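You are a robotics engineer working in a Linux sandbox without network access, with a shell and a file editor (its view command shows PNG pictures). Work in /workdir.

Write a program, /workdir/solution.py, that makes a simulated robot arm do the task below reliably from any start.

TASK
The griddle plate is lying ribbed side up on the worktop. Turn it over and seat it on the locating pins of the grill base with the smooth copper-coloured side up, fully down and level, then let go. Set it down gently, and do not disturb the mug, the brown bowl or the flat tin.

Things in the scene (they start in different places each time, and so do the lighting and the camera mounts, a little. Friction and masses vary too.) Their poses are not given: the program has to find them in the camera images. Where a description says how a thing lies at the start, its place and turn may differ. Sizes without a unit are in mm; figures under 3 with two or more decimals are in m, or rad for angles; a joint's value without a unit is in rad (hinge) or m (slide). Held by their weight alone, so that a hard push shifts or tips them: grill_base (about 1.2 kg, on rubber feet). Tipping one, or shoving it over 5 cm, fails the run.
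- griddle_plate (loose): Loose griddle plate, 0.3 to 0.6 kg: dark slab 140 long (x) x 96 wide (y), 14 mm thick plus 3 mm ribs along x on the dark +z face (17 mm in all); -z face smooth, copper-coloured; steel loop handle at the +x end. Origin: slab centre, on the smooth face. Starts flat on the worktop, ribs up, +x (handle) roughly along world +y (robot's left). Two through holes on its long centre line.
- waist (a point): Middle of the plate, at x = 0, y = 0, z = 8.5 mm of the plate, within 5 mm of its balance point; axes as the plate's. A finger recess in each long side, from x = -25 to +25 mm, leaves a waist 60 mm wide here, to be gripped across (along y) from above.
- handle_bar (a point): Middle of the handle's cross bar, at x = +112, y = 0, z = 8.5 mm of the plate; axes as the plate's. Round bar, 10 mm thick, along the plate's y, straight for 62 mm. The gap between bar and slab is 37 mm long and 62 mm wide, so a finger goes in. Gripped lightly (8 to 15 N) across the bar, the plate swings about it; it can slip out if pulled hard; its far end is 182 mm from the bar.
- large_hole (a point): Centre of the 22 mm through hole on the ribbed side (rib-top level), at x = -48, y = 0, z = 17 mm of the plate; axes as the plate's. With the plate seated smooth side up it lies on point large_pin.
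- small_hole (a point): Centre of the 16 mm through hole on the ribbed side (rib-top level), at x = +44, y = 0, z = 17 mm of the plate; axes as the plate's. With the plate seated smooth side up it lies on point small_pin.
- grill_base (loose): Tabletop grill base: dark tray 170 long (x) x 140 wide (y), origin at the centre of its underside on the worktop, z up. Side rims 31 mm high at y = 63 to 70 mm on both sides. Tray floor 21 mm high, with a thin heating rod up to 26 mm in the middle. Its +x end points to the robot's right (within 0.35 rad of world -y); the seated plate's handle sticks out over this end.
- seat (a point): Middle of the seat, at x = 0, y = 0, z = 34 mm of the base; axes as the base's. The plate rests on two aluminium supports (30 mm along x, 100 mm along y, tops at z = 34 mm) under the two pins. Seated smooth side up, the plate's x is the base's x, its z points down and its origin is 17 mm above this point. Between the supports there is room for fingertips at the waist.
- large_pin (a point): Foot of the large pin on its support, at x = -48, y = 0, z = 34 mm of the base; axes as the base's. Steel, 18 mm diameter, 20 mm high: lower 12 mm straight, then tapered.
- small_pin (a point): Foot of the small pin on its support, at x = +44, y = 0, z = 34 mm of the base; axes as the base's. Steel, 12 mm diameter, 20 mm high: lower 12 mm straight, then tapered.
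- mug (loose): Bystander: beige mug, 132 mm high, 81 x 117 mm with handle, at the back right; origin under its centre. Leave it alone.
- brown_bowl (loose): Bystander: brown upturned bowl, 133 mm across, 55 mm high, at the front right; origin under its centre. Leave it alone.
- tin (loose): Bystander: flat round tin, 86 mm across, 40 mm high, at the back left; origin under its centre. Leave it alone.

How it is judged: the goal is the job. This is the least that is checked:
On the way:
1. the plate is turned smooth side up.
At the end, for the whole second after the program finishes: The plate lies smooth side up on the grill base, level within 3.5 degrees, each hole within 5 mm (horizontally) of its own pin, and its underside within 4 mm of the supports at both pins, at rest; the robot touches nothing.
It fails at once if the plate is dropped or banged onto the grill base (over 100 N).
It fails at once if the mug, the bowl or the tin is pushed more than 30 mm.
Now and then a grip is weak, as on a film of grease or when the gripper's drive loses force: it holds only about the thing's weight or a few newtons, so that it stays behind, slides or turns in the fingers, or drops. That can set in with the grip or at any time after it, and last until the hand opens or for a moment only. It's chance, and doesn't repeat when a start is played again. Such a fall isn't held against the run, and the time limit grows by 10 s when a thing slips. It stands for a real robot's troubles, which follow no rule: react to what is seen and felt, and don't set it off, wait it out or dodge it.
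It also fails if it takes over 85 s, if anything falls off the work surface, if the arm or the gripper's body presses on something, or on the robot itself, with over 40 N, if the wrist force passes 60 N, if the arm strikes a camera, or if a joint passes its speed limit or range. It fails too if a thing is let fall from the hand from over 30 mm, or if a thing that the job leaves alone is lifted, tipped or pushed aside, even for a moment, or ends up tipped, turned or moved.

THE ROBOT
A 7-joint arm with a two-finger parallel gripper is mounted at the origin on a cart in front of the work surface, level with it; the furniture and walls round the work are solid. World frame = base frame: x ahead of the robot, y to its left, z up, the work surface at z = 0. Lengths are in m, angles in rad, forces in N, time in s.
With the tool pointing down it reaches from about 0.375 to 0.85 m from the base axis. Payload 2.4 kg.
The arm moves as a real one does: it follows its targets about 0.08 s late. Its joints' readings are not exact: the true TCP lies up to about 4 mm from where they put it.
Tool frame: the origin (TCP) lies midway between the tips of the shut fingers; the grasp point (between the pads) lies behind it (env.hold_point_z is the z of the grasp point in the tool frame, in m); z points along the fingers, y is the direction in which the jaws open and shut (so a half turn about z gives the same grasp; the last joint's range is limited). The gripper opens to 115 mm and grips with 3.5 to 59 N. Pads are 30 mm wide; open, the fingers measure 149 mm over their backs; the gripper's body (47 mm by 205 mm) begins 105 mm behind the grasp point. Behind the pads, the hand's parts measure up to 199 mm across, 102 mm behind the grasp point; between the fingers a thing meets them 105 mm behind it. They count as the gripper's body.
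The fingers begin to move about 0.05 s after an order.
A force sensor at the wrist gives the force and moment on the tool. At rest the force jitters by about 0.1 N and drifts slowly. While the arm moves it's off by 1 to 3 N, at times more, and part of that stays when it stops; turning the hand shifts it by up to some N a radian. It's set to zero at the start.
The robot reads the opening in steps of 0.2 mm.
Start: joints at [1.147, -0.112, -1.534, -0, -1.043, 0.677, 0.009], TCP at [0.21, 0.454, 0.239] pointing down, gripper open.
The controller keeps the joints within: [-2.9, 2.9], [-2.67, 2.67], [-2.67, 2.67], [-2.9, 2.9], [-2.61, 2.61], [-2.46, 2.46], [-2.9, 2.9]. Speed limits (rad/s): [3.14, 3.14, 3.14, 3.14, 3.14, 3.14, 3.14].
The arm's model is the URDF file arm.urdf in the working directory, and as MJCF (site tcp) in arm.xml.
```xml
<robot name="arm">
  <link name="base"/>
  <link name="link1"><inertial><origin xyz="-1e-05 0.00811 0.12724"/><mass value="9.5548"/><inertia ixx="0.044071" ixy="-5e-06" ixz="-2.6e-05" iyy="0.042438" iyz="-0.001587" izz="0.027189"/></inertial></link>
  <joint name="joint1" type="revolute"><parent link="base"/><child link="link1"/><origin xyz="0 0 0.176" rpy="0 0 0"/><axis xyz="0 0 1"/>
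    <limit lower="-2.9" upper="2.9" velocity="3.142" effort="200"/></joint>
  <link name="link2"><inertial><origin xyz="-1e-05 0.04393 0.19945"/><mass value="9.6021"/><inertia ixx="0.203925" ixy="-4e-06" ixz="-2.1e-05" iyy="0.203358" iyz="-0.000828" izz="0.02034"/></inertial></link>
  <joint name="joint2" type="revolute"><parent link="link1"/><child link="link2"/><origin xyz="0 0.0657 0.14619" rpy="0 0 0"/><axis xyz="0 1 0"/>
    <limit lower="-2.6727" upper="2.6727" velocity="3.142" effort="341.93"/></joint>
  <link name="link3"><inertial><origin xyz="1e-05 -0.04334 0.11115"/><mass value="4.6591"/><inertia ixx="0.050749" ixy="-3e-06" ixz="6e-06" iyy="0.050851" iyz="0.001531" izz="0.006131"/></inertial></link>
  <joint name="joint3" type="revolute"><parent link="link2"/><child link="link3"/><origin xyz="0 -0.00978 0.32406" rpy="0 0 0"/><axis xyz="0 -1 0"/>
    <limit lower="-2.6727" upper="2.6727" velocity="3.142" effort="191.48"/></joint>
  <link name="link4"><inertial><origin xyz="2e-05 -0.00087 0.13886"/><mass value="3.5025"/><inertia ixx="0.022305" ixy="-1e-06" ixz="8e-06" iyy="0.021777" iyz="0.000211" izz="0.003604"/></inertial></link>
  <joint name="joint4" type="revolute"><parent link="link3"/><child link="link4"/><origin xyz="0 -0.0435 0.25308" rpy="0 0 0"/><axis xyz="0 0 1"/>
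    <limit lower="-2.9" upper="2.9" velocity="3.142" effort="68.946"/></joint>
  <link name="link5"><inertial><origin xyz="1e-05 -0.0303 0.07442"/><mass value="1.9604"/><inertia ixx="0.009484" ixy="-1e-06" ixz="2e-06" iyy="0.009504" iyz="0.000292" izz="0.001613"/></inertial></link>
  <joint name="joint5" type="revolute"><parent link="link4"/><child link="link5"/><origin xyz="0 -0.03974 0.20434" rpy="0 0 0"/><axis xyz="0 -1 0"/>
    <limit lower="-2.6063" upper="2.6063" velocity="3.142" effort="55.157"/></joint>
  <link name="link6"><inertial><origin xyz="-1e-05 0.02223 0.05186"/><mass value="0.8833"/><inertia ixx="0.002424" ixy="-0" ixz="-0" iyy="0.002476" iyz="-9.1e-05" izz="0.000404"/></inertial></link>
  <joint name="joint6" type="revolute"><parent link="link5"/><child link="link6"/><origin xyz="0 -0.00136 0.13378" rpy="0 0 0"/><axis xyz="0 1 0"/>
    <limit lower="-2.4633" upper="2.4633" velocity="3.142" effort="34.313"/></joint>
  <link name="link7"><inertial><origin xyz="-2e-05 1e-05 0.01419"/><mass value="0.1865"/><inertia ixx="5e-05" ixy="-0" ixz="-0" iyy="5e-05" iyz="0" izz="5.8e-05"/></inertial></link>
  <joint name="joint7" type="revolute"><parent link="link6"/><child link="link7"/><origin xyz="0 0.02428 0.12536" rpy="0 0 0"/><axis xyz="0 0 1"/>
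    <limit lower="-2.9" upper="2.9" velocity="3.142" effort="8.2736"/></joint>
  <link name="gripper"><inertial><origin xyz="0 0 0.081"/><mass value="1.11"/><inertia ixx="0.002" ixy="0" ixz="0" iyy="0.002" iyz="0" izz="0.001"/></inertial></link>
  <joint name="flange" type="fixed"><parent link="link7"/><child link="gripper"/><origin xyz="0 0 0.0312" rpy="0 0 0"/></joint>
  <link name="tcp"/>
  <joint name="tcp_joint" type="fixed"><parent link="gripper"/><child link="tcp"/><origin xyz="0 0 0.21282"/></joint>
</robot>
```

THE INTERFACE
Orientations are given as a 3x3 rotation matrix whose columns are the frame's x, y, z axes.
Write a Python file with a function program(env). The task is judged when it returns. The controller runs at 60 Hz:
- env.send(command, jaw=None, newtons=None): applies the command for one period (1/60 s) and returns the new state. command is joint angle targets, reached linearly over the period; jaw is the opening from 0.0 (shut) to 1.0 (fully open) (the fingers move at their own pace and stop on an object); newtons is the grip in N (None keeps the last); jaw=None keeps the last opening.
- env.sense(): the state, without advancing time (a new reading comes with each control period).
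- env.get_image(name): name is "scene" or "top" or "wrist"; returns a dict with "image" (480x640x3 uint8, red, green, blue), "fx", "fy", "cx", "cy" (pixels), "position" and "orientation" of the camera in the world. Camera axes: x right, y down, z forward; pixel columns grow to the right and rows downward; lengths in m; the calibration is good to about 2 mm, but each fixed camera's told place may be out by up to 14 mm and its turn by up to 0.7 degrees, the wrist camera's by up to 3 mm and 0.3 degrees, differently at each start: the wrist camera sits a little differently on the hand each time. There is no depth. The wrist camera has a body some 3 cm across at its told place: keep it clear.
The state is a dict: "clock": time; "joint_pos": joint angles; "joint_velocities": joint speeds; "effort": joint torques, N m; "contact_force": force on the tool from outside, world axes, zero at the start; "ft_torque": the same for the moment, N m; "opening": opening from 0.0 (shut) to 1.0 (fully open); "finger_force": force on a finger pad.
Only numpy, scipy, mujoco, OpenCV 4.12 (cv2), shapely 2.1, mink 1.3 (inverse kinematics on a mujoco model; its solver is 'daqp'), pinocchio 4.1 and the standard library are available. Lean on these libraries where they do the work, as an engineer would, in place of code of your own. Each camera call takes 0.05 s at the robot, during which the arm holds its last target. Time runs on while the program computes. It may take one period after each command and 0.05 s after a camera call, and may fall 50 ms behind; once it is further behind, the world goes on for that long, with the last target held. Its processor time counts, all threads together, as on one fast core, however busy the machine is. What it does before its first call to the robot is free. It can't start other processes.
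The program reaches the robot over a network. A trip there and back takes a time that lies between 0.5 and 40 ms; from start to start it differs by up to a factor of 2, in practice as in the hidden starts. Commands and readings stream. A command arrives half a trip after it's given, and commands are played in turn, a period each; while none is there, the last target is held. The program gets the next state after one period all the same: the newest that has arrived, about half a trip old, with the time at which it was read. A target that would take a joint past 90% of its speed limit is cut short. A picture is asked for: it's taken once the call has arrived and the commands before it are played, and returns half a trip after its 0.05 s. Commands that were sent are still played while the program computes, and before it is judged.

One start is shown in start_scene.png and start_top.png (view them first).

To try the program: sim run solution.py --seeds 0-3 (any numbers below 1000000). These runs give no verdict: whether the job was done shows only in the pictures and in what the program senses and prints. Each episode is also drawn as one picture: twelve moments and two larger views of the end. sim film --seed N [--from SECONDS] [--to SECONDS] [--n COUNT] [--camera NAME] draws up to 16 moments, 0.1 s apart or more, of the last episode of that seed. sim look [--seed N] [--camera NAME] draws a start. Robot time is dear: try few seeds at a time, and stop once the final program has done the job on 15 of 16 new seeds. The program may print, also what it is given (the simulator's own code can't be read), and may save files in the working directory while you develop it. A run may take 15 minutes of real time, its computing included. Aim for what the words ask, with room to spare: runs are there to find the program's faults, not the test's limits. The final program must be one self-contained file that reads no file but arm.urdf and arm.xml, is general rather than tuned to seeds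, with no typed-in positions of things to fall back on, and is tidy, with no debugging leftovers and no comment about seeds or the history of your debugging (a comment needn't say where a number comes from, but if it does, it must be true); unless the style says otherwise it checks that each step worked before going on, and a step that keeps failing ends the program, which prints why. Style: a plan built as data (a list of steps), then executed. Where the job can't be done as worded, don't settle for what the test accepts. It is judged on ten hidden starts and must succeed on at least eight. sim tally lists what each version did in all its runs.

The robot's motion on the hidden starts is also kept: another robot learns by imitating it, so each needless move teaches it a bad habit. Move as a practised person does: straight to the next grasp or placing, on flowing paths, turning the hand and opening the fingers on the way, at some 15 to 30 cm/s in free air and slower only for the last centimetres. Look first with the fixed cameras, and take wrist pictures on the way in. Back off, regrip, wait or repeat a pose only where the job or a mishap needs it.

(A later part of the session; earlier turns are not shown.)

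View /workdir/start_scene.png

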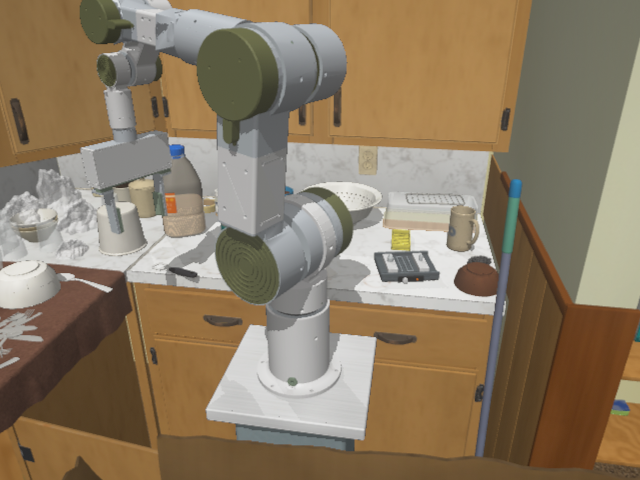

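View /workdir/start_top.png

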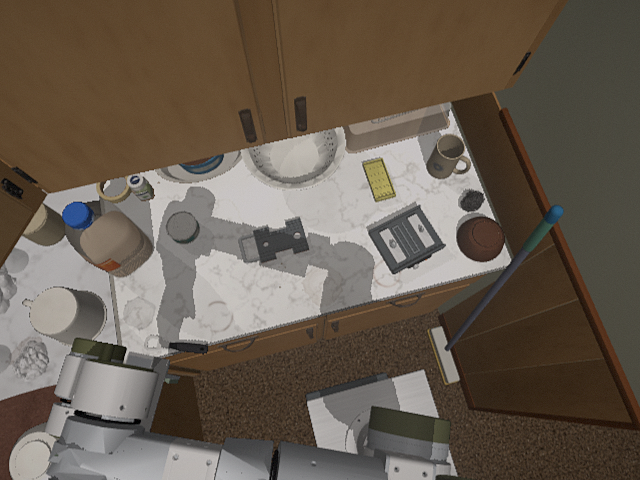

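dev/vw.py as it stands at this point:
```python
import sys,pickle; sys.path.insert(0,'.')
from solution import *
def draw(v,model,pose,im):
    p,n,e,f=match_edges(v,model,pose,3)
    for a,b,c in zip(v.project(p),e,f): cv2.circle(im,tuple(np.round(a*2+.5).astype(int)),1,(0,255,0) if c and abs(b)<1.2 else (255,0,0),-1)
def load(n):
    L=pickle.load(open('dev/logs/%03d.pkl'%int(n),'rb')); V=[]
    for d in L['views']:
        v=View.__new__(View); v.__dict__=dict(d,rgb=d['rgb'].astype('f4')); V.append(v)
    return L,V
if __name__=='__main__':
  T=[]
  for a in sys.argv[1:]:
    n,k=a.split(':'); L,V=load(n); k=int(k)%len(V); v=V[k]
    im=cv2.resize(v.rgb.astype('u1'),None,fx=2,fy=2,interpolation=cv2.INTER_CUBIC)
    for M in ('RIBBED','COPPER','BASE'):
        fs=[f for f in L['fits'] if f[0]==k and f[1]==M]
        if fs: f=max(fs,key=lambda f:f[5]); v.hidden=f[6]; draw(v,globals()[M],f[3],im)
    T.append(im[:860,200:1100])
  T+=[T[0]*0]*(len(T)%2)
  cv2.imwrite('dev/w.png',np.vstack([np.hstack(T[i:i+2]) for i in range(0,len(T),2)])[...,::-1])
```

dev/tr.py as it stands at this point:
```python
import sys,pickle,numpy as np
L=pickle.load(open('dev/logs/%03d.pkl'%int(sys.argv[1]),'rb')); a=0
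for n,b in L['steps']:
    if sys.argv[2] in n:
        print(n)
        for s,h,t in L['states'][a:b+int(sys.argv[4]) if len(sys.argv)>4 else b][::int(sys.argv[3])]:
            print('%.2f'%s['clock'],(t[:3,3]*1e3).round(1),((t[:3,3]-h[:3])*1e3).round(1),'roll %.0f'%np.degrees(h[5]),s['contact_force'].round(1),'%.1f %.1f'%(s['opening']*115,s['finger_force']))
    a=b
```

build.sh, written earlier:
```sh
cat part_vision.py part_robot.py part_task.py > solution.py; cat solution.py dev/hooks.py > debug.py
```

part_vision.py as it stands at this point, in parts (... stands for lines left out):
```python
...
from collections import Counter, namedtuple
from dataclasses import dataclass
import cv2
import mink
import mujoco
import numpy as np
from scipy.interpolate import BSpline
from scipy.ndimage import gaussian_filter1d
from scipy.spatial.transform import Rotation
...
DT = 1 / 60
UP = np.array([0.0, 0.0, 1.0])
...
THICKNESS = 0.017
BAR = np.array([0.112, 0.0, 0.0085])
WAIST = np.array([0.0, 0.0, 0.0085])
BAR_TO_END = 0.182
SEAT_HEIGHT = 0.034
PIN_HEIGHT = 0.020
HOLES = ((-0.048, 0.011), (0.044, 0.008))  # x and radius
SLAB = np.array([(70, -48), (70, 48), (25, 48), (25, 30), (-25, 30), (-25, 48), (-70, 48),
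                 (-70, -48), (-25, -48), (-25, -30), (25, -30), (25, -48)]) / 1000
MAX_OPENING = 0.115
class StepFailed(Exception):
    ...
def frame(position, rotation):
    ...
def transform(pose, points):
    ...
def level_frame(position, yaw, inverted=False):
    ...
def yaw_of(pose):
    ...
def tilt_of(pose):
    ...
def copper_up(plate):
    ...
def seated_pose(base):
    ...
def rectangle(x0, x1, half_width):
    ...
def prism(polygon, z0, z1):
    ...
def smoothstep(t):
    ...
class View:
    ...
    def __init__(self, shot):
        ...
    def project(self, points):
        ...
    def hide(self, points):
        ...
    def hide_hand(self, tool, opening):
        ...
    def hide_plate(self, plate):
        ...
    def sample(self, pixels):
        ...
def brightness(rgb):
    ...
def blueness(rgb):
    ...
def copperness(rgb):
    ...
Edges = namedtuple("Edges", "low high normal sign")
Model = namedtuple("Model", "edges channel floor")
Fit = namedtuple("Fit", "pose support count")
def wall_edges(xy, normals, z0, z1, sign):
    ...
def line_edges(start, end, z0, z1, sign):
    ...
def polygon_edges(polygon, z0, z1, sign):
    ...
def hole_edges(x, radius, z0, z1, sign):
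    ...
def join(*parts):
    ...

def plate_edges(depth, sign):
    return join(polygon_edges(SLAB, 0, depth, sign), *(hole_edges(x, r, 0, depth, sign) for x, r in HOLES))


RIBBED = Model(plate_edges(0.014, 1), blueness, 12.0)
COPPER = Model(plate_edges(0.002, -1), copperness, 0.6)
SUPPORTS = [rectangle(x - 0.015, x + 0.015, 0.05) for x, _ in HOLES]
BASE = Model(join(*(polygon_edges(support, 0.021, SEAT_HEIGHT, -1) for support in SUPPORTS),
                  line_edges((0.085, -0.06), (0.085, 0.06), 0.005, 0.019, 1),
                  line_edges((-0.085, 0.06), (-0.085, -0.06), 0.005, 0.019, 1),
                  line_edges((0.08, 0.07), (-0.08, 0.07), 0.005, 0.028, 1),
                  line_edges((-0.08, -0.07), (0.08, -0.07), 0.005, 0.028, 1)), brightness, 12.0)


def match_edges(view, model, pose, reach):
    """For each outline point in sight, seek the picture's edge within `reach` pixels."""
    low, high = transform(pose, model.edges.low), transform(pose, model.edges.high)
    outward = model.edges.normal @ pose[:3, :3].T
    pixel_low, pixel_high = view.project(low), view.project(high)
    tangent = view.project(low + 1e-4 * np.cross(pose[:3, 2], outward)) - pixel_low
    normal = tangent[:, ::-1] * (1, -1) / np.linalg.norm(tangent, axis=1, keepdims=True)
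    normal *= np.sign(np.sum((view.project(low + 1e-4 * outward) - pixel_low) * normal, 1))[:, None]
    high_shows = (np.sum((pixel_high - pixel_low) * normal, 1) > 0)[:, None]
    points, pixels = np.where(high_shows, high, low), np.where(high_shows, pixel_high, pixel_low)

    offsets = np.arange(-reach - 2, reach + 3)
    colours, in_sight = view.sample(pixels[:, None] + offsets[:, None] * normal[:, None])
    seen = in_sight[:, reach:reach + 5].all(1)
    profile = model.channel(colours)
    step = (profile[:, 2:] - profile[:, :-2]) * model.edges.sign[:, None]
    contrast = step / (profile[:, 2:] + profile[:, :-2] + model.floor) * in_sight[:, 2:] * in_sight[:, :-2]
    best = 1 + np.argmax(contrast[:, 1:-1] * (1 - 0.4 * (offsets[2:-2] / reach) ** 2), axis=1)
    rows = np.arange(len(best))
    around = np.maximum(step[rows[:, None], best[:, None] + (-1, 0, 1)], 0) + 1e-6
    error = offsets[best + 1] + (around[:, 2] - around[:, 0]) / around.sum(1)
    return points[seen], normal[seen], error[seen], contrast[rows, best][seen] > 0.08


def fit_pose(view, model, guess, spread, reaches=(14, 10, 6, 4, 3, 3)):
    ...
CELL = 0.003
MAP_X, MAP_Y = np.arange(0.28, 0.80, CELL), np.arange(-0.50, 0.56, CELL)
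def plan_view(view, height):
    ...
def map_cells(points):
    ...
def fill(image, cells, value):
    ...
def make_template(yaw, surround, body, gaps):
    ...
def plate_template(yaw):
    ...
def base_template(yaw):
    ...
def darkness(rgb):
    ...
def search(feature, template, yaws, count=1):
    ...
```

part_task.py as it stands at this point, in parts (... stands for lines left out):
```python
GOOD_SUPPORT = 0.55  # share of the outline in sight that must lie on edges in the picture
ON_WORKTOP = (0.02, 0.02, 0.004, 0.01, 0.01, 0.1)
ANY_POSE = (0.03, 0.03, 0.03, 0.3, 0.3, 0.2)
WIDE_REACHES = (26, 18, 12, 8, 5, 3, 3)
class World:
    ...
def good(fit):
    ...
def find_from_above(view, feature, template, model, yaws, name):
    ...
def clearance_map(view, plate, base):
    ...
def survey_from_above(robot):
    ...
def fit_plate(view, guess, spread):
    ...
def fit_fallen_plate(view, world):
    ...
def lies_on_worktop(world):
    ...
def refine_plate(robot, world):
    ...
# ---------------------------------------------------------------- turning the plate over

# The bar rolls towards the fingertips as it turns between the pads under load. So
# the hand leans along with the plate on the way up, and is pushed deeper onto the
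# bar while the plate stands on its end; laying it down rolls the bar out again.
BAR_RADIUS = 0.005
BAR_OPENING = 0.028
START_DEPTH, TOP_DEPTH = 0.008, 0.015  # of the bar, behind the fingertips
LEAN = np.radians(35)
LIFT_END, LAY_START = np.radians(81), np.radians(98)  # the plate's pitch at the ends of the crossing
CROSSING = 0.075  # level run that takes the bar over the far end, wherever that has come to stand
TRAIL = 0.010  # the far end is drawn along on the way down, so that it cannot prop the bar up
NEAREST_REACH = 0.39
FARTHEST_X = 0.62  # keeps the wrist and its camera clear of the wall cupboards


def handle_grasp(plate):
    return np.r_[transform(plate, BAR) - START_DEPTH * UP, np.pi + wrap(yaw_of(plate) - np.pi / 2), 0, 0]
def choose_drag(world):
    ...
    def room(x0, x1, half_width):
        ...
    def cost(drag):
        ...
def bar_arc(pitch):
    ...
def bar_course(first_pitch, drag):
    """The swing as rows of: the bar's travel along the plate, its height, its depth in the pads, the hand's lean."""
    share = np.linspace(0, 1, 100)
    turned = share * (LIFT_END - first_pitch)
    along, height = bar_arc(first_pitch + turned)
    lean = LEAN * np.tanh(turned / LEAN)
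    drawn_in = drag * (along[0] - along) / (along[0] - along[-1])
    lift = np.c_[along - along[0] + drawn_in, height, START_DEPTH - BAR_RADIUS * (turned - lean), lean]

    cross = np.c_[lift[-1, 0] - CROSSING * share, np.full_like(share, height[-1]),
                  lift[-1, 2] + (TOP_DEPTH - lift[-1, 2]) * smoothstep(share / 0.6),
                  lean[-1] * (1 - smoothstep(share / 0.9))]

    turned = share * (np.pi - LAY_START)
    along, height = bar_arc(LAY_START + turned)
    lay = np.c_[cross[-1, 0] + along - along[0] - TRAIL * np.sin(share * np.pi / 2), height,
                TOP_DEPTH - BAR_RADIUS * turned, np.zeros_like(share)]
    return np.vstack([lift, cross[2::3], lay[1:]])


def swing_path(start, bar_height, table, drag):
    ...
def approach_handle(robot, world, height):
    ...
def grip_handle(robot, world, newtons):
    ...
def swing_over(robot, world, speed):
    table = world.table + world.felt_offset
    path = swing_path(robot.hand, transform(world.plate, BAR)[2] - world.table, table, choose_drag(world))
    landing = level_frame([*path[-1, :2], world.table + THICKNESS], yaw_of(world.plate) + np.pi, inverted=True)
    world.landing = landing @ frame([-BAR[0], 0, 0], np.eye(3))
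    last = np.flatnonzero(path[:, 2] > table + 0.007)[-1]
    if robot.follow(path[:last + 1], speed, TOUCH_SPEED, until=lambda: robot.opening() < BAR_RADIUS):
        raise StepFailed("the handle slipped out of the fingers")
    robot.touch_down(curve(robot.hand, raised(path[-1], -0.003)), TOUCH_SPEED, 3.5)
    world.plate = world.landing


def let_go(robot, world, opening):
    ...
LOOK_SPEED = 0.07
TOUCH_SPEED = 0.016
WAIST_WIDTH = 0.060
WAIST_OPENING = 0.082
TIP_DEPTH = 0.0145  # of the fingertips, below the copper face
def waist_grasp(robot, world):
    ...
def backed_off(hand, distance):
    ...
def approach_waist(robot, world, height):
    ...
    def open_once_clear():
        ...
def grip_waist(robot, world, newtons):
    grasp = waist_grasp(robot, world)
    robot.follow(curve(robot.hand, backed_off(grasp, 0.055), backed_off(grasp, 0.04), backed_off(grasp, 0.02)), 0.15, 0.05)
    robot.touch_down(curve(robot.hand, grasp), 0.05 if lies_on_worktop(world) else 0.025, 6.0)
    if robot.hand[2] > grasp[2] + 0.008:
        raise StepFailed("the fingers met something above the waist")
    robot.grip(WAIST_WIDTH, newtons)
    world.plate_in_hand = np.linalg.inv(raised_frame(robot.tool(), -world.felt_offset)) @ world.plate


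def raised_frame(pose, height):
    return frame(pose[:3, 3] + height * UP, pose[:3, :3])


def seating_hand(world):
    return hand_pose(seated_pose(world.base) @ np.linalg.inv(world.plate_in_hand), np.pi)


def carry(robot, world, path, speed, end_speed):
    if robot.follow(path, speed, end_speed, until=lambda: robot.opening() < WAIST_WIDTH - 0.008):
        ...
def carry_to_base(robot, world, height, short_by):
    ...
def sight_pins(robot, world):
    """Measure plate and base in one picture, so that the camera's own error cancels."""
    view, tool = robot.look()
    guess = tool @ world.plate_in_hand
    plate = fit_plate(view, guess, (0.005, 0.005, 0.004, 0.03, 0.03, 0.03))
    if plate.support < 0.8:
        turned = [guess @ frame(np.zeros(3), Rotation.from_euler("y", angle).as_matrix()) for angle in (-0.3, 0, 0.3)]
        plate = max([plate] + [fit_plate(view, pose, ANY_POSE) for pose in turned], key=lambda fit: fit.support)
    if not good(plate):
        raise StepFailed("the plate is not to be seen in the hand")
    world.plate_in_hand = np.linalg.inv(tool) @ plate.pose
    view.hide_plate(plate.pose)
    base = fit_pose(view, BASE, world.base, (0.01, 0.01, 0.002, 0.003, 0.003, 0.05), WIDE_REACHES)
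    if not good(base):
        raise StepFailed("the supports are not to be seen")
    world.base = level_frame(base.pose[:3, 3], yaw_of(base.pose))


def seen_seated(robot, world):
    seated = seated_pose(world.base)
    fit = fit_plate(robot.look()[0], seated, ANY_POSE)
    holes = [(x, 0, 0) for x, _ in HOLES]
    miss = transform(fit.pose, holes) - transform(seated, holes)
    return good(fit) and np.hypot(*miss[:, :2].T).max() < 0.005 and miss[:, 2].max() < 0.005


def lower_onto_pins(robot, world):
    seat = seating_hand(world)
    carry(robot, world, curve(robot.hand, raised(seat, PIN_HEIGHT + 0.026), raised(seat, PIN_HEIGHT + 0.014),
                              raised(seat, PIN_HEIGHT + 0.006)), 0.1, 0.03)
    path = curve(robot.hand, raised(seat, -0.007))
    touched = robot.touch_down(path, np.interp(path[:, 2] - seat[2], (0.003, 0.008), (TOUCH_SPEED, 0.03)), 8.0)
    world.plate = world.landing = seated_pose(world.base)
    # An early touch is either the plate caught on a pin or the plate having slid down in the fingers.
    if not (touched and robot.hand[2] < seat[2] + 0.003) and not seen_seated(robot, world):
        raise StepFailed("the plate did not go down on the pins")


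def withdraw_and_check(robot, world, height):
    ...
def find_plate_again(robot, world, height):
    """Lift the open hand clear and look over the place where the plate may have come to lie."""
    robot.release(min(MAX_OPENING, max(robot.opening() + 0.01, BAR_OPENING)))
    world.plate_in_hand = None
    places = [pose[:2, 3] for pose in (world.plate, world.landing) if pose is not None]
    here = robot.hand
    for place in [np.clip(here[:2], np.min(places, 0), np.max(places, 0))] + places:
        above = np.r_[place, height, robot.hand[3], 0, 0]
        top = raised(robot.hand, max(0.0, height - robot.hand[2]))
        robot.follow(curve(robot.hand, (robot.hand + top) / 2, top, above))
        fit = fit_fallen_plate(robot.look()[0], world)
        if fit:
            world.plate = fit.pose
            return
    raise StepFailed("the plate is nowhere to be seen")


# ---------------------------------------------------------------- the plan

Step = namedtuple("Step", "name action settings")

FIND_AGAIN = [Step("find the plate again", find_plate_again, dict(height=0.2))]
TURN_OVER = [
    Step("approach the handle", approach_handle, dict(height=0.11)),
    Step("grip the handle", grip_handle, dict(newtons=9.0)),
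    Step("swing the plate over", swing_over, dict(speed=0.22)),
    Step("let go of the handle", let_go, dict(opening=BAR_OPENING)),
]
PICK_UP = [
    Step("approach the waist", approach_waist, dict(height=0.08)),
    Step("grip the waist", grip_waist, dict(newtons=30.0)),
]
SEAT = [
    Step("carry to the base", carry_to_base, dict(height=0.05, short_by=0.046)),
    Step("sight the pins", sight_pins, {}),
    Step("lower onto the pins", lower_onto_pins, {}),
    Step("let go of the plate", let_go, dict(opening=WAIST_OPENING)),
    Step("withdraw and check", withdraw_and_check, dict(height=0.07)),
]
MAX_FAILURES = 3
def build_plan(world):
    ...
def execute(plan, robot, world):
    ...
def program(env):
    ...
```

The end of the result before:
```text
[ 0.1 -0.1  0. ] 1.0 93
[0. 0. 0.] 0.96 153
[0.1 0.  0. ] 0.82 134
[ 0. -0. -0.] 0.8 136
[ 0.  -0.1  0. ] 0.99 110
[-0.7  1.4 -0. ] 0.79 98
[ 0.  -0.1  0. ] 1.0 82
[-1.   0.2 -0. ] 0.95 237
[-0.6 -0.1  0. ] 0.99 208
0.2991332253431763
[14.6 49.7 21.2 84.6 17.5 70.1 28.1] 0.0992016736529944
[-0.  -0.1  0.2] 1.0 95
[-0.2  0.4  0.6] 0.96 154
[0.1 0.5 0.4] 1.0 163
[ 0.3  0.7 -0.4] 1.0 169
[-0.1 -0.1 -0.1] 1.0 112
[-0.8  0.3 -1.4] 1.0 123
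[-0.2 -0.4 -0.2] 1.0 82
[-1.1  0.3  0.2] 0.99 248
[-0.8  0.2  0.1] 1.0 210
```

```bash
cd /workdir; python - <<'E'
s=open('part_vision.py').read()
a=s.index('SUPPORTS = ');b=s.index('def match_edges')
s=s[:a]+'''# The base's edges are rounded, so they show a little inside its sizes. A control panel hides the middle of one rim.
SUPPORTS = [rectangle(x - 0.0146, x + 0.0146, 0.0497) for x, _ in HOLES]
BASE = Model(join(*(polygon_edges(support, 0.021, 0.0335, -1) for support in SUPPORTS),
                  line_edges((0.0846, -0.06), (0.0846, 0.06), 0.005, 0.0175, 1),
                  line_edges((-0.0846, 0.06), (-0.0846, -0.06), 0.005, 0.0175, 1),
                  line_edges((0.08, 0.07), (-0.08, 0.07), 0.005, 0.028, 1),
                  line_edges((-0.08, -0.07), (-0.045, -0.07), 0.005, 0.028, 1),
                  line_edges((0.045, -0.07), (0.08, -0.07), 0.005, 0.028, 1)), brightness, 12.0)


'''+s[b:]
open('part_vision.py','w').write(s)
s=open('part_task.py').read()
s=s.replace("0.008, 0.015  #","0.008, 0.016  #").replace("TRAIL = 0.010","TRAIL = 0.022").replace("TRAIL * np.sin(share * np.pi / 2)","TRAIL * share * (2 - share)")
s=s.replace("np.linalg.inv(raised_frame(robot.tool(), -world.felt_offset))","np.linalg.inv(robot.tool())")
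a=s.index('def raised_frame');b=s.index('def seating_hand'); s=s[:a]+s[b:]
s=s.replace("(0.01, 0.01, 0.002, 0.003, 0.003, 0.05)","(0.01, 0.01, 0.0006, 0.002, 0.002, 0.05)")
s=s.replace("robot.hand[2] < seat[2] + 0.003","robot.hand[2] < seat[2] + 0.004").replace("miss[:, 2].max() < 0.005","miss[:, 2].max() < 0.006")
s=s.replace("    robot.touch_down(curve(robot.hand, raised(path[-1], -0.003)), TOUCH_SPEED, 3.5)\n","    if robot.touch_down(curve(robot.hand, raised(path[-1], -0.003)), TOUCH_SPEED, 3.5):\n        robot.hand = raised(robot.hand, 0.001)\n")
open('part_task.py','w').write(s)
E
cat >> dev/hooks.py <<'E'
FAULT=None
_p2=program
def program(env):
    class E:
        n=0; armed=True; seen=False
        sense=staticmethod(env.sense); get_image=staticmethod(env.get_image)
        def send(s,q,jaw,N):
            if FAULT and s.armed and _L['steps'] and _L['steps'][-1][0]==FAULT[0] and len(_L['states'])-_L['steps'][-1][1]>FAULT[1]*60:
                s.armed=False; s.n=16; s.j=env.sense()['opening']+.035; print('   INJECT',(_L['states'][-1][2][:3,3]*1e3).round())
            if s.n>0: s.n-=1; jaw=s.j
            return env.send(q,jaw,N)
    _p2(E())
E
cat > fault.sh <<'E'
# seed, step before, seconds
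f=fault_$1_$3.py; (cat debug.py; echo "FAULT=('$2',$3); DEPTH=False") > $f; sim run $f --seeds $1; rm $f
E
sh build.sh; sh fault.sh 7 "grip the handle" 1.15; sh fault.sh 8 "grip the handle" 2.9; sh fault.sh 9 "sight the pins" 0.05
```

```text
seed 7: ran (19.34 s, 0.96 s of it while the program computed)
  peaks (forces smoothed over 0.04 s; joint_speed as a share of its limit): {'wrist_N': 55.73, 'joint_speed': 0.35}
  printed:
      2.8 approach the handle  Fmax  5.0 open 28.0  [R d[-4.8  1.7  2.9] yaw0.009 tilt0.001 0.88 159]
      4.6 grip the handle      Fmax 13.2 open  9.6 table 2.9 felt -1.6
       drag 0.13
       INJECT [472.  64. 140.]
      6.2 swing the plate over Fmax  9.4 open  3.5 tipz 170.0
    6.2 s: 'swing the plate over' failed: the handle slipped out of the fingers.
      7.8 find the plate again Fmax  5.0 open 28.0  [R d[ 3.6  0.4 11.5] yaw-0.008 tilt0.158 0.98 191]
      9.5 approach the handle  Fmax  3.7 open 28.0  [R d[ 2.3 -0.2 -0.2] yaw0.004 tilt0.158 0.83 155]
     10.9 grip the handle      Fmax  9.6 open  9.6 table 2.9 felt -1.6
       drag 0.12
     11.3 swing the plate over Fmax  7.3 open  4.8 tipz 39.2
    11.3 s: 'swing the plate over' failed: the handle slipped out of the fingers.
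     13.4 find the plate again Fmax  5.5 open 28.0  [R d[ 1.2  1.8 11.1] yaw-0.001 tilt0.159 0.98 170]
     14.9 approach the handle  Fmax  3.1 open 28.0  [R d[ 1.6 -0.1  0.2] yaw0.003 tilt0.157 0.84 156]
     16.2 grip the handle      Fmax  8.4 open  9.6 table 2.9 felt -1.6
       drag 0.11
     18.0 swing the plate over Fmax 39.0 open 38.0 tipz 174.4
    18.0 s: 'swing the plate over' failed: the hand met something hard.
    Giving up: 'swing the plate over' keeps failing.
    log 6
seed 7 drawn, picture: /workdir/pics/film_21_7.png
1 run
seed 8: ran (17.69 s, 0.06 s of it while the program computed)
  peaks (forces smoothed over 0.04 s; joint_speed as a share of its limit): {'wrist_N': 16.03, 'joint_speed': 0.58}
  printed:
      2.0 approach the handle  Fmax  3.6 open 28.0  [R d[-3.9  9.1  2.6] yaw0.013 tilt0.002 0.88 161]
      3.7 grip the handle      Fmax 12.4 open  9.6 table 2.6 felt -1.1
       drag 0.09
       INJECT [508.  68. 117.]
      7.8 swing the plate over Fmax 16.8 open  9.6 tipz 0.4
      8.0 let go of the handle Fmax 10.7 open 21.2 
      9.9 approach the waist   Fmax  7.9 open 81.9  [C d[ 1.7  2.3 -0.2] yaw-0.004 tilt0.004 0.99 194]
     11.4 grip the waist       Fmax  6.6 open 59.6 
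     13.2 carry to the base    Fmax 12.5 open 59.6 
     13.3 sight the pins       Fmax  8.1 open 59.6  [C d[ 0.9  0.1 -4.2] yaw-0.003 tilt0.020 1.00 92] [B d[-0.3  2.2  0.5] yaw-0.001 tilt0.000 1.00 115]
     15.2 lower onto the pins  Fmax  9.7 open 59.6 err [ 0.1 -0.1  0.8] F [-0.1  0.8 10.5]
     15.5 let go of the plate  Fmax 11.8 open 74.9 
     16.4 withdraw and check   Fmax  5.9 open 81.9  [C d[-0.3  0.6  0.9] yaw0.001 tilt0.008 0.98 194]
    The plate is seated, copper side up.
    log 7
seed 8 drawn, picture: /workdir/pics/film_22_8.png
1 run
seed 9: ran (28.42 s, 0.75 s of it while the program computed)
  peaks (forces smoothed over 0.04 s; joint_speed as a share of its limit): {'wrist_N': 29.98, 'joint_speed': 0.62}
  printed:
      2.8 approach the handle  Fmax  3.9 open 28.0  [R d[-11.9  -3.7   2.4] yaw0.019 tilt0.002 0.88 151]
      4.5 grip the handle      Fmax 14.4 open  9.6 table 2.4 felt -1.0
       drag 0.08
      8.6 swing the plate over Fmax 17.4 open  9.6 tipz 0.3
      8.9 let go of the handle Fmax 11.6 open 21.2 
     10.8 approach the waist   Fmax 15.8 open 81.9  [C d[-0.5  0.3  0.5] yaw0.011 tilt0.002 1.00 197]
     12.2 grip the waist       Fmax  3.1 open 59.6 
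     14.5 carry to the base    Fmax  7.8 open 59.6 
     14.6 sight the pins       Fmax  5.6 open 59.6  [C d[0.5 0.1 1.4] yaw-0.003 tilt0.007 0.99 89] [B d[1.1 1.5 0.8] yaw-0.001 tilt0.001 1.00 164]
       INJECT [569. 203.  88.]
     15.2 lower onto the pins  Fmax  5.6 open 50.2 
    15.2 s: 'lower onto the pins' failed: the plate slipped out of the fingers.
     16.5 find the plate again Fmax  2.9 open 60.3  [C d[-5.7 13.3 50.5] yaw0.048 tilt0.620 0.94 169]
     17.9 approach the waist   Fmax  2.6 open 81.9  [C d[-1.  -1.1 -2.6] yaw0.004 tilt0.627 1.00 193]
     18.9 grip the waist       Fmax  8.9 open 81.9 
    18.9 s: 'grip the waist' failed: the fingers met something above the waist.
     20.7 find the plate again Fmax 22.0 open 91.9  [C d[-9.6  0.8 49.4] yaw-0.004 tilt0.615 1.00 213]
     21.9 approach the waist   Fmax  3.1 open 81.9  [C d[-0.1 -0.5 -1.4] yaw0.003 tilt0.630 0.99 194]
     23.0 grip the waist       Fmax 10.2 open 81.9 
    23.0 s: 'grip the waist' failed: the fingers met something above the waist.
     24.8 find the plate again Fmax 24.4 open 91.9  [C d[-9.6  0.8 49.5] yaw-0.003 tilt0.616 0.99 211]
     26.1 approach the waist   Fmax  3.5 open 81.9  [C d[-0.  -0.5 -1.5] yaw0.002 tilt0.628 1.00 196]
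     27.1 grip the waist       Fmax 10.3 open 81.9 
    27.1 s: 'grip the waist' failed: the fingers met something above the waist.
    Giving up: 'grip the waist' keeps failing.
    log 8
seed 9 drawn, picture: /workdir/pics/film_23_9.png
1 run
```

```bash
cd /workdir; python dev/vw.py 6:2 6:3 8:4 8:5; python dev/tr.py 6 swing 4 | tail -42;  python dev/tr.py 8 "grip the waist" 3 30| tail -16; sim film --seed 7 --from 15.5 --to 19 --n 12 --camera wrist
```

View /workdir/dev/w.png

View /workdir/pics/film_23_9.png

```text
5.78 [472.5  61.8 149.3] [  0.2   5.3 -21.3] roll -34 [-1.6 -2.7 -2.2] 9.6 9.0
5.85 [473.   59.1 159.8] [  0.3   5.5 -16. ] roll -34 [-0.8 -2.6  0.4] 10.5 0.0
5.92 [472.8  56.9 169. ] [-0.2  7.  -9.6] roll -34 [-1.1 -1.4 -0.7] 12.9 0.0
5.98 [473.6  53.4 174.7] [ 0.1  8.3 -3.6] roll -33 [-0.5 -2.2  0.6] 13.5 0.0
6.05 [474.4  49.5 176.9] [ 0.4  9.6 -0.2] roll -31 [ 0.2 -1.2 -0.7] 13.5 0.0
6.12 [473.1  44.7 175.7] [-1.5 10.2  0.5] roll -28 [ 1.  -2.  -0.6] 12.7 0.0
6.18 [470.1  37.6 172. ] [-5.   8.9 -0.9] roll -24 [-1.9 -2.2 -3.2] 7.0 0.0
swing the plate over
10.94 [466.  149.8  35.6] [ 0.9  0.4 -1.2] roll -0 [0.  0.1 5.6] 9.6 12.0
11.01 [466.  149.9  35.6] [ 1.   0.4 -1.6] roll -0 [0.1 0.4 5.5] 9.6 11.9
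11.07 [466.  149.8  35.6] [ 0.9  0.4 -3. ] roll -1 [-0.2  1.5  5. ] 9.6 11.5
11.14 [466.  149.6  35.5] [ 0.9  0.2 -6. ] roll -2 [-0.4  1.2  4.6] 9.6 11.4
11.21 [465.8 149.6  35.7] [  0.7   0.1 -10.6] roll -3 [-0.2  0.3 -0.9] 9.6 9.0
11.28 [465.2 149.5  39. ] [  0.2   0.1 -14.2] roll -5 [-1.8 -1.3  7. ] 7.0 8.1
swing the plate over
16.27 [465.3 151.4  35.6] [ 0.5  0.8 -1.2] roll -0 [-0.3  0.1  4.6] 9.6 11.9
16.33 [465.4 151.4  35.6] [ 0.5  0.9 -1.7] roll -0 [-0.3 -0.3  3.2] 9.6 11.4
16.40 [465.4 151.4  35.7] [ 0.6  0.9 -3. ] roll -1 [ 0.3 -0.6  1.5] 9.6 10.7
16.47 [465.2 151.4  35.6] [ 0.4  0.9 -6. ] roll -2 [ 1.2 -1.   0.7] 9.6 9.9
16.53 [463.1 151.1  35.9] [ -1.7   0.7 -10.5] roll -3 [ 1.  -0.6 -2.4] 9.6 9.0
16.60 [461.5 150.9  39. ] [ -3.3   0.6 -14.3] roll -5 [-0.5 -2.1 -3.2] 9.6 9.0
16.67 [463.2 151.3  45.6] [ -1.6   1.4 -16.4] roll -8 [ 1.3 -0.5 -1.3] 9.6 9.0
16.73 [463.3 151.2  53.2] [ -1.6   1.8 -18.8] roll -12 [ 1.4 -1.2 -3. ] 9.6 9.0
16.80 [463.5 150.4  62.5] [ -1.6   1.9 -20.4] roll -15 [ 1.6 -1.9 -2.2] 9.6 9.0
16.87 [463.5 149.1  72.3] [ -1.6   1.9 -21.8] roll -18 [ 0.6 -3.  -3.4] 9.6 9.0
16.93 [462.9 147.4  82.5] [ -2.5   2.  -23.2] roll -21 [-0.3 -1.6 -2.7] 9.6 9.0
17.00 [463.1 145.5  93.6] [ -2.5   2.5 -24. ] roll -24 [-0.6 -2.6 -3. ] 9.6 9.0
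17.07 [463.5 143.3 105.2] [ -2.4   3.3 -24.8] roll -27 [ 0.8 -1.8 -3.9] 9.6 9.0
17.13 [463.9 140.3 118.1] [ -2.4   4.3 -24.4] roll -29 [-0.6 -1.4 -2.3] 9.6 9.0
17.20 [465.3 136.9 131.5] [ -1.4   5.6 -22.8] roll -31 [ 1.2 -2.3 -0.9] 9.4 9.1
17.27 [466.  132.4 143.6] [ -1.2   6.2 -20.6] roll -32 [ 0.5 -3.6 -3.6] 9.4 8.8
17.33 [466.6 127.5 154.8] [ -1.2   6.5 -16.6] roll -33 [ 0.4 -2.2 -2.8] 9.2 8.8
17.40 [467.5 122.2 164.2] [ -0.8   6.1 -11.7] roll -34 [-0.9 -2.5 -2.1] 9.0 8.5
17.47 [468.4 117.1 170.9] [-0.4  5.9 -7.1] roll -34 [ 0.1 -3.9 -3.9] 8.7 8.2
17.53 [468.7 112.8 175.3] [-0.5  7.  -2.4] roll -32 [-0.5 -1.  -3.1] 8.5 8.0
17.60 [469.3 108.9 176.7] [-0.5  8.6  0.4] roll -30 [-0.1 -2.7 -1.8] 8.3 8.1
17.67 [468.8 106.  177.2] [-1.6 11.4  2.9] roll -27 [ 1.5  1.8 10.2] 8.3 9.7
17.73 [468.7 102.8 178. ] [-2.3 14.2  6. ] roll -23 [ 2.4  4.1 19.5] 8.3 11.1
17.80 [469.2  99.  178.4] [-2.4 17.   8.6] roll -18 [ 2.   6.3 25.8] 9.6 12.7
17.87 [469.8  93.3 177.3] [-2.5 18.1  9.3] roll -14 [ 0.1  5.5 26.7] 17.5 13.7
17.93 [470.6  87.7 176.2] [-2.4 19.7  9.2] roll -10 [ 0.4  7.  32.1] 27.5 15.3
18.00 [471.5  81.9 175.7] [-2.2 21.2  9.1] roll -6 [-1.7  8.  38.1] 38.0 17.4
26.32 [542.8 176.3 115.5] [-1.6 -8.3 21.1] roll 36 [ 0.9 -0.1  0.7] 81.9 0.0
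26.37 [543.1 179.8 108.3] [-4.3 -7.9 19.8] roll 36 [-0.1 -0.3  0.1] 81.9 0.0
26.42 [544.6 183.4 101.3] [-5.5 -7.3 18.3] roll 36 [-1.4  0.2 -1.6] 81.9 0.0
26.47 [547.4 186.5  95. ] [-5.1 -6.8 16.9] roll 36 [0.8 1.4 1. ] 81.9 0.0
26.52 [550.4 189.2  88.9] [-4.1 -6.1 14.6] roll 36 [ 0.4 -0.9  2.5] 81.9 0.0
26.57 [551.  191.8  81.5] [-4.9 -5.  10.2] roll 36 [ 0.1  1.  -0.3] 81.9 0.0
26.62 [550.5 194.4  74.9] [-5.9 -3.   4.7] roll 36 [-2.   1.7 -1.9] 81.9 0.0
26.67 [551.8 196.2  71.3] [-5.2 -1.7  2. ] roll 36 [-1.2  0.8 -1.2] 81.9 0.0
26.72 [553.8 196.8  70. ] [-3.6 -1.7  1.7] roll 36 [-1.3  0.6 -1.5] 81.9 0.0
26.77 [555.9 197.3  69.9] [-2.1 -1.7  2.6] roll 36 [-1.4  0.7 -0.8] 81.9 0.0
26.82 [557.4 197.8  69.7] [-1.1 -1.7  3.5] roll 36 [-0.4 -0.1  0.1] 81.9 0.0
26.87 [558.3 198.4  68.9] [-0.7 -1.6  3.7] roll 36 [-0.8  1.2  0.2] 81.9 0.0
26.92 [558.7 199.1  67.6] [-0.8 -1.5  3.4] roll 36 [-0.9  0.5  0.7] 81.9 0.0
26.97 [559.  199.7  66.3] [-1.  -1.4  3.1] roll 36 [-0.5  0.4  0.1] 81.9 0.0
27.02 [559.4 200.3  64.9] [-1.1 -1.3  2.8] roll 36 [-1.1  0.5  0.2] 81.9 0.0
27.07 [559.9 200.8  63.9] [-1.1 -1.4  2.7] roll 36 [-3.2 -2.4  6. ] 81.9 3.6
picture: /workdir/pics/part_2_7.png
```

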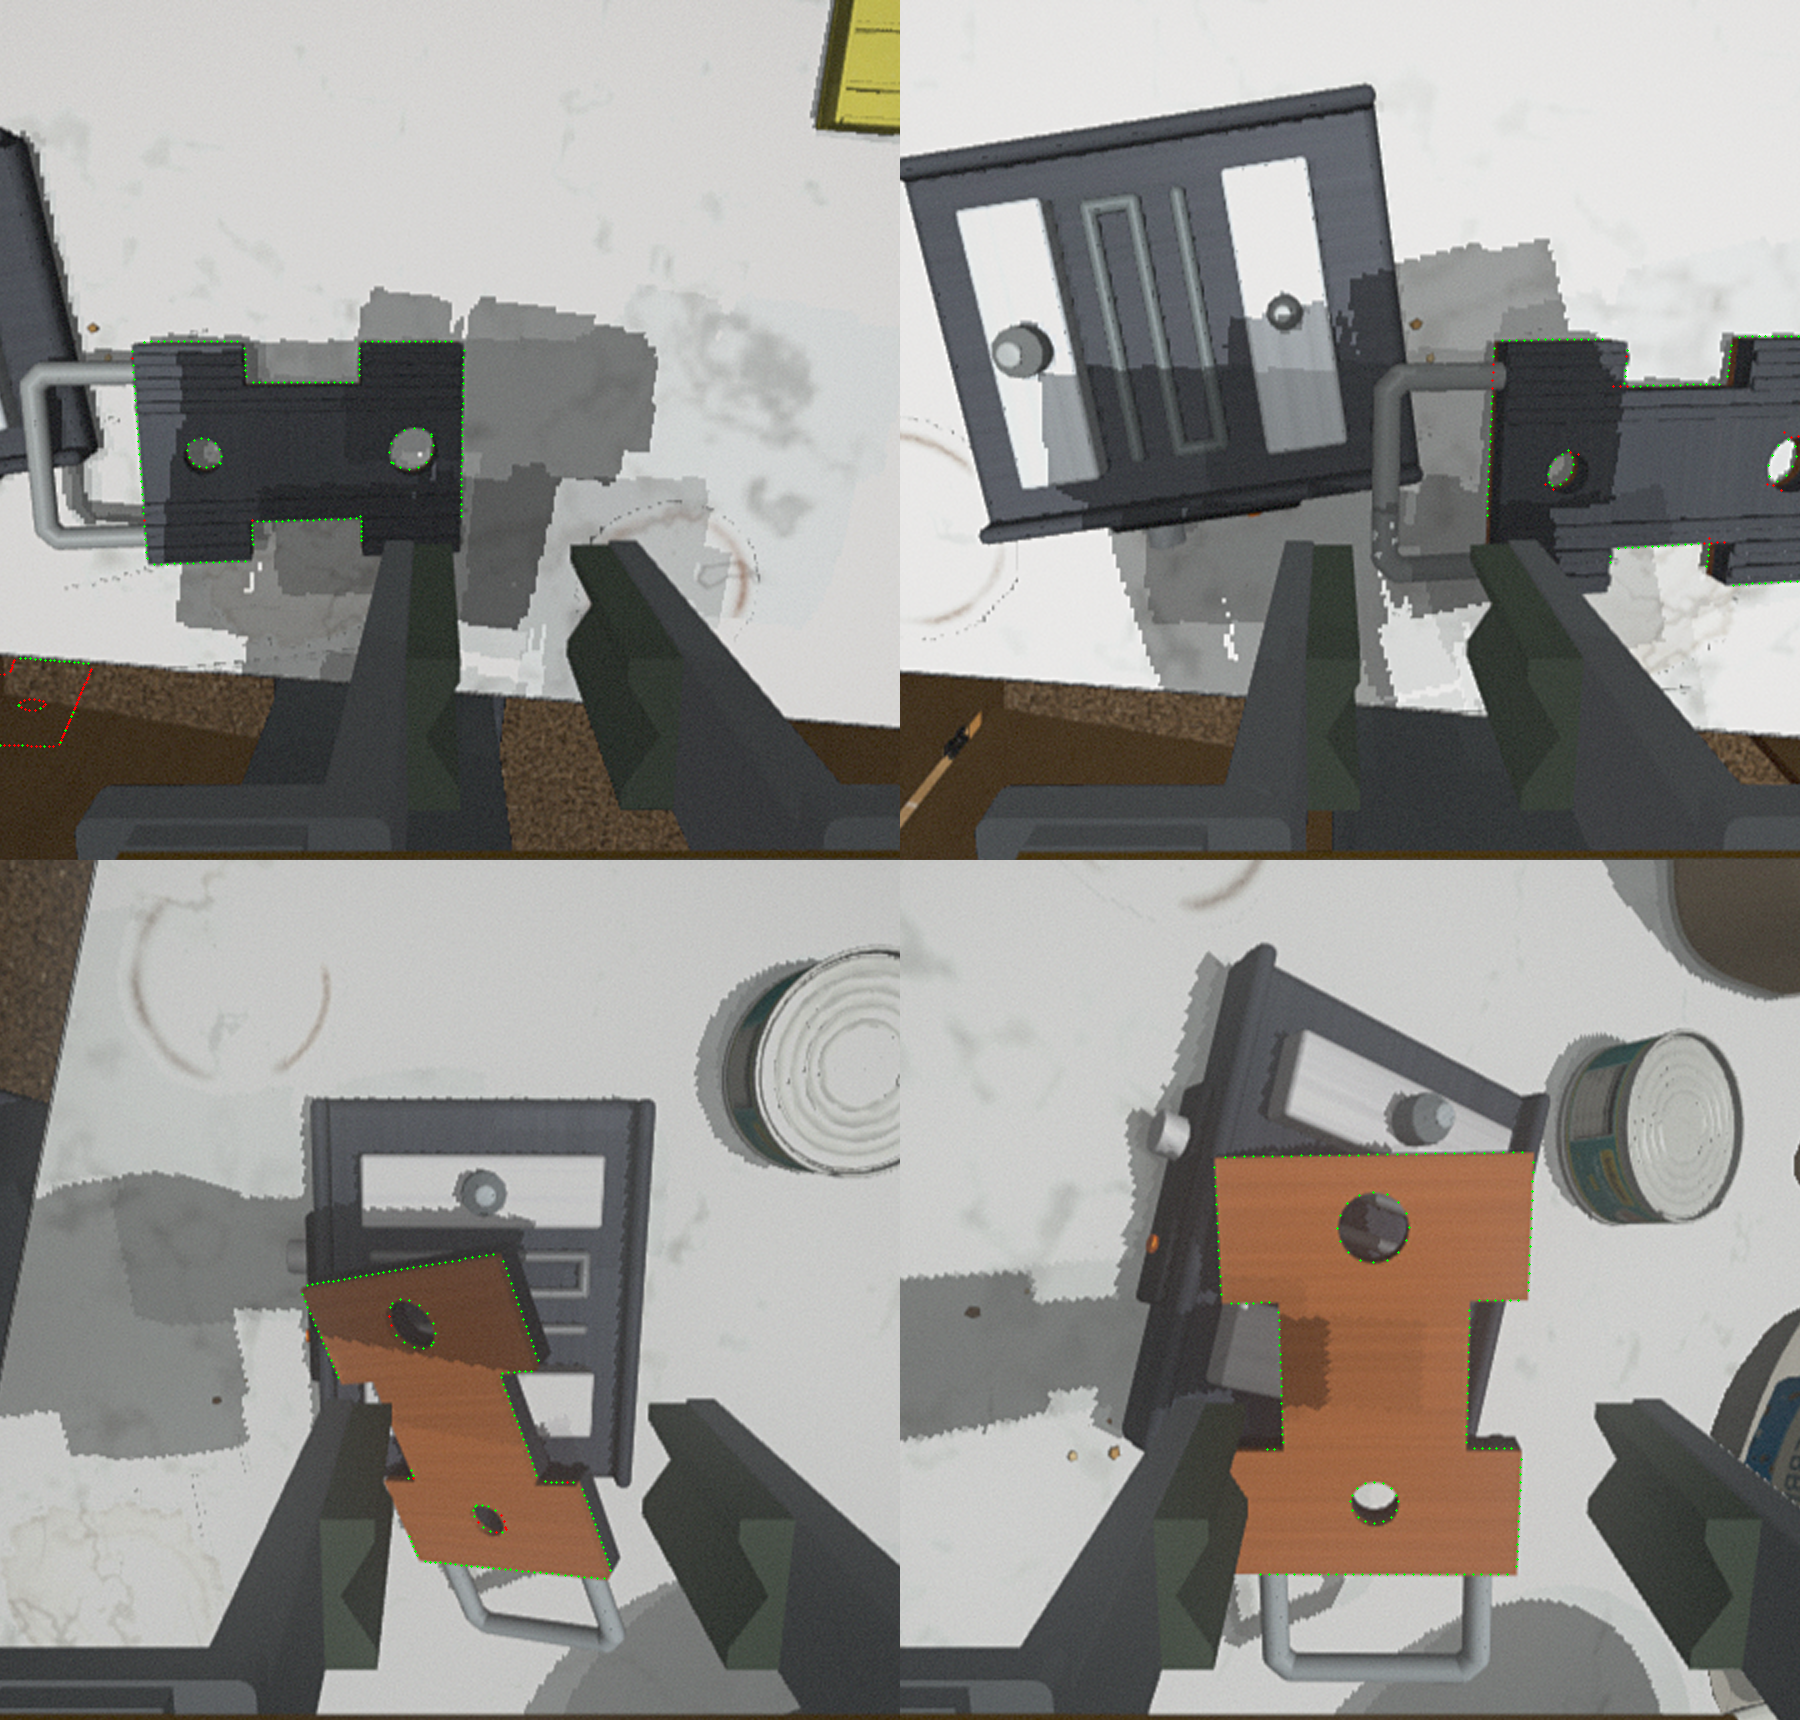

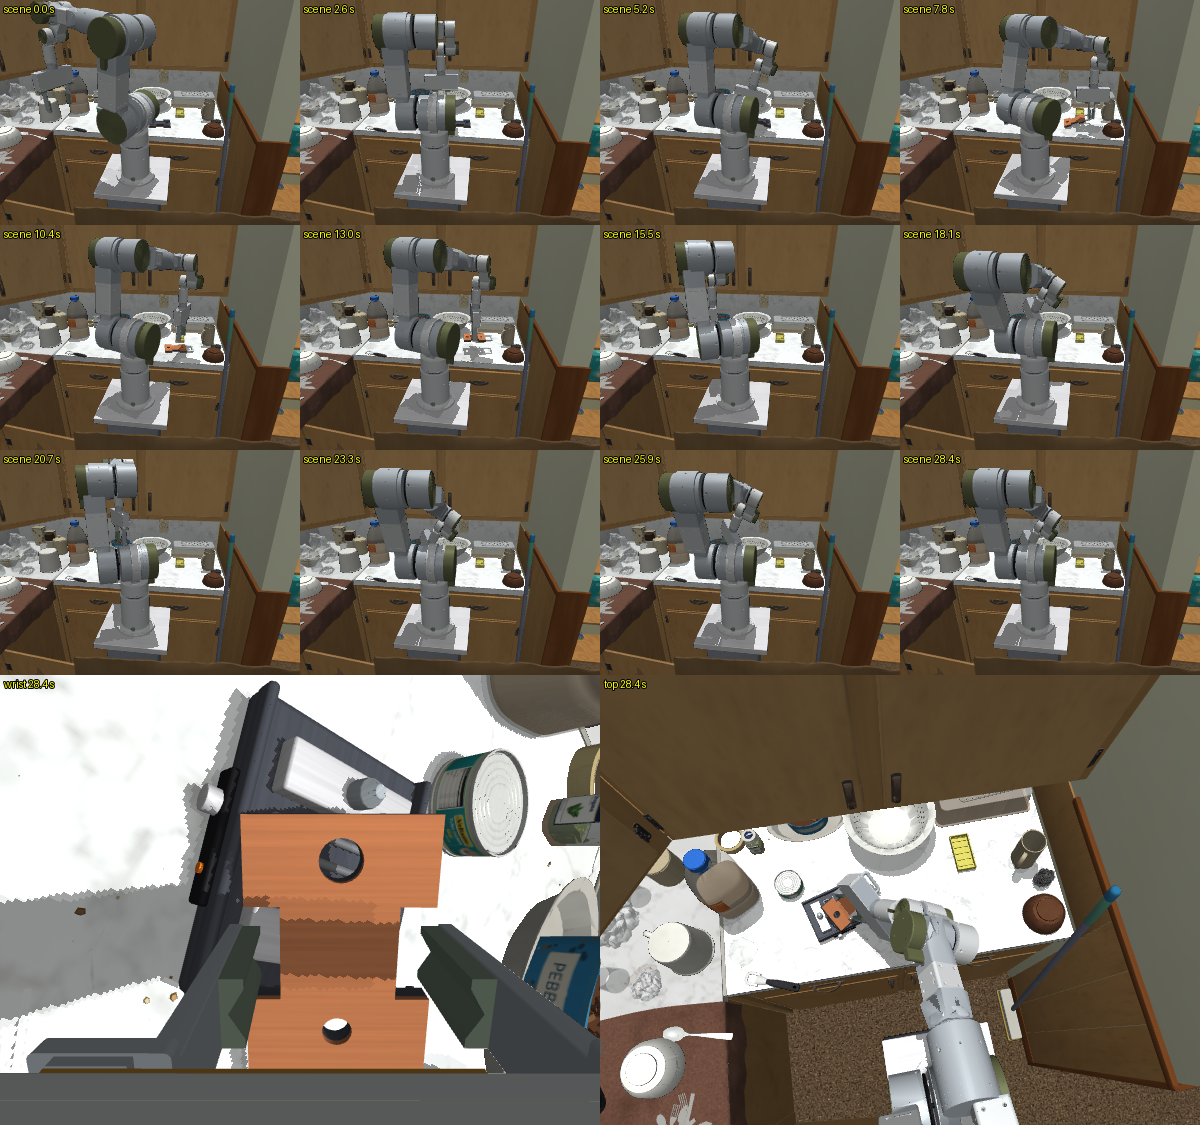

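View /workdir/pics/part_2_7.png

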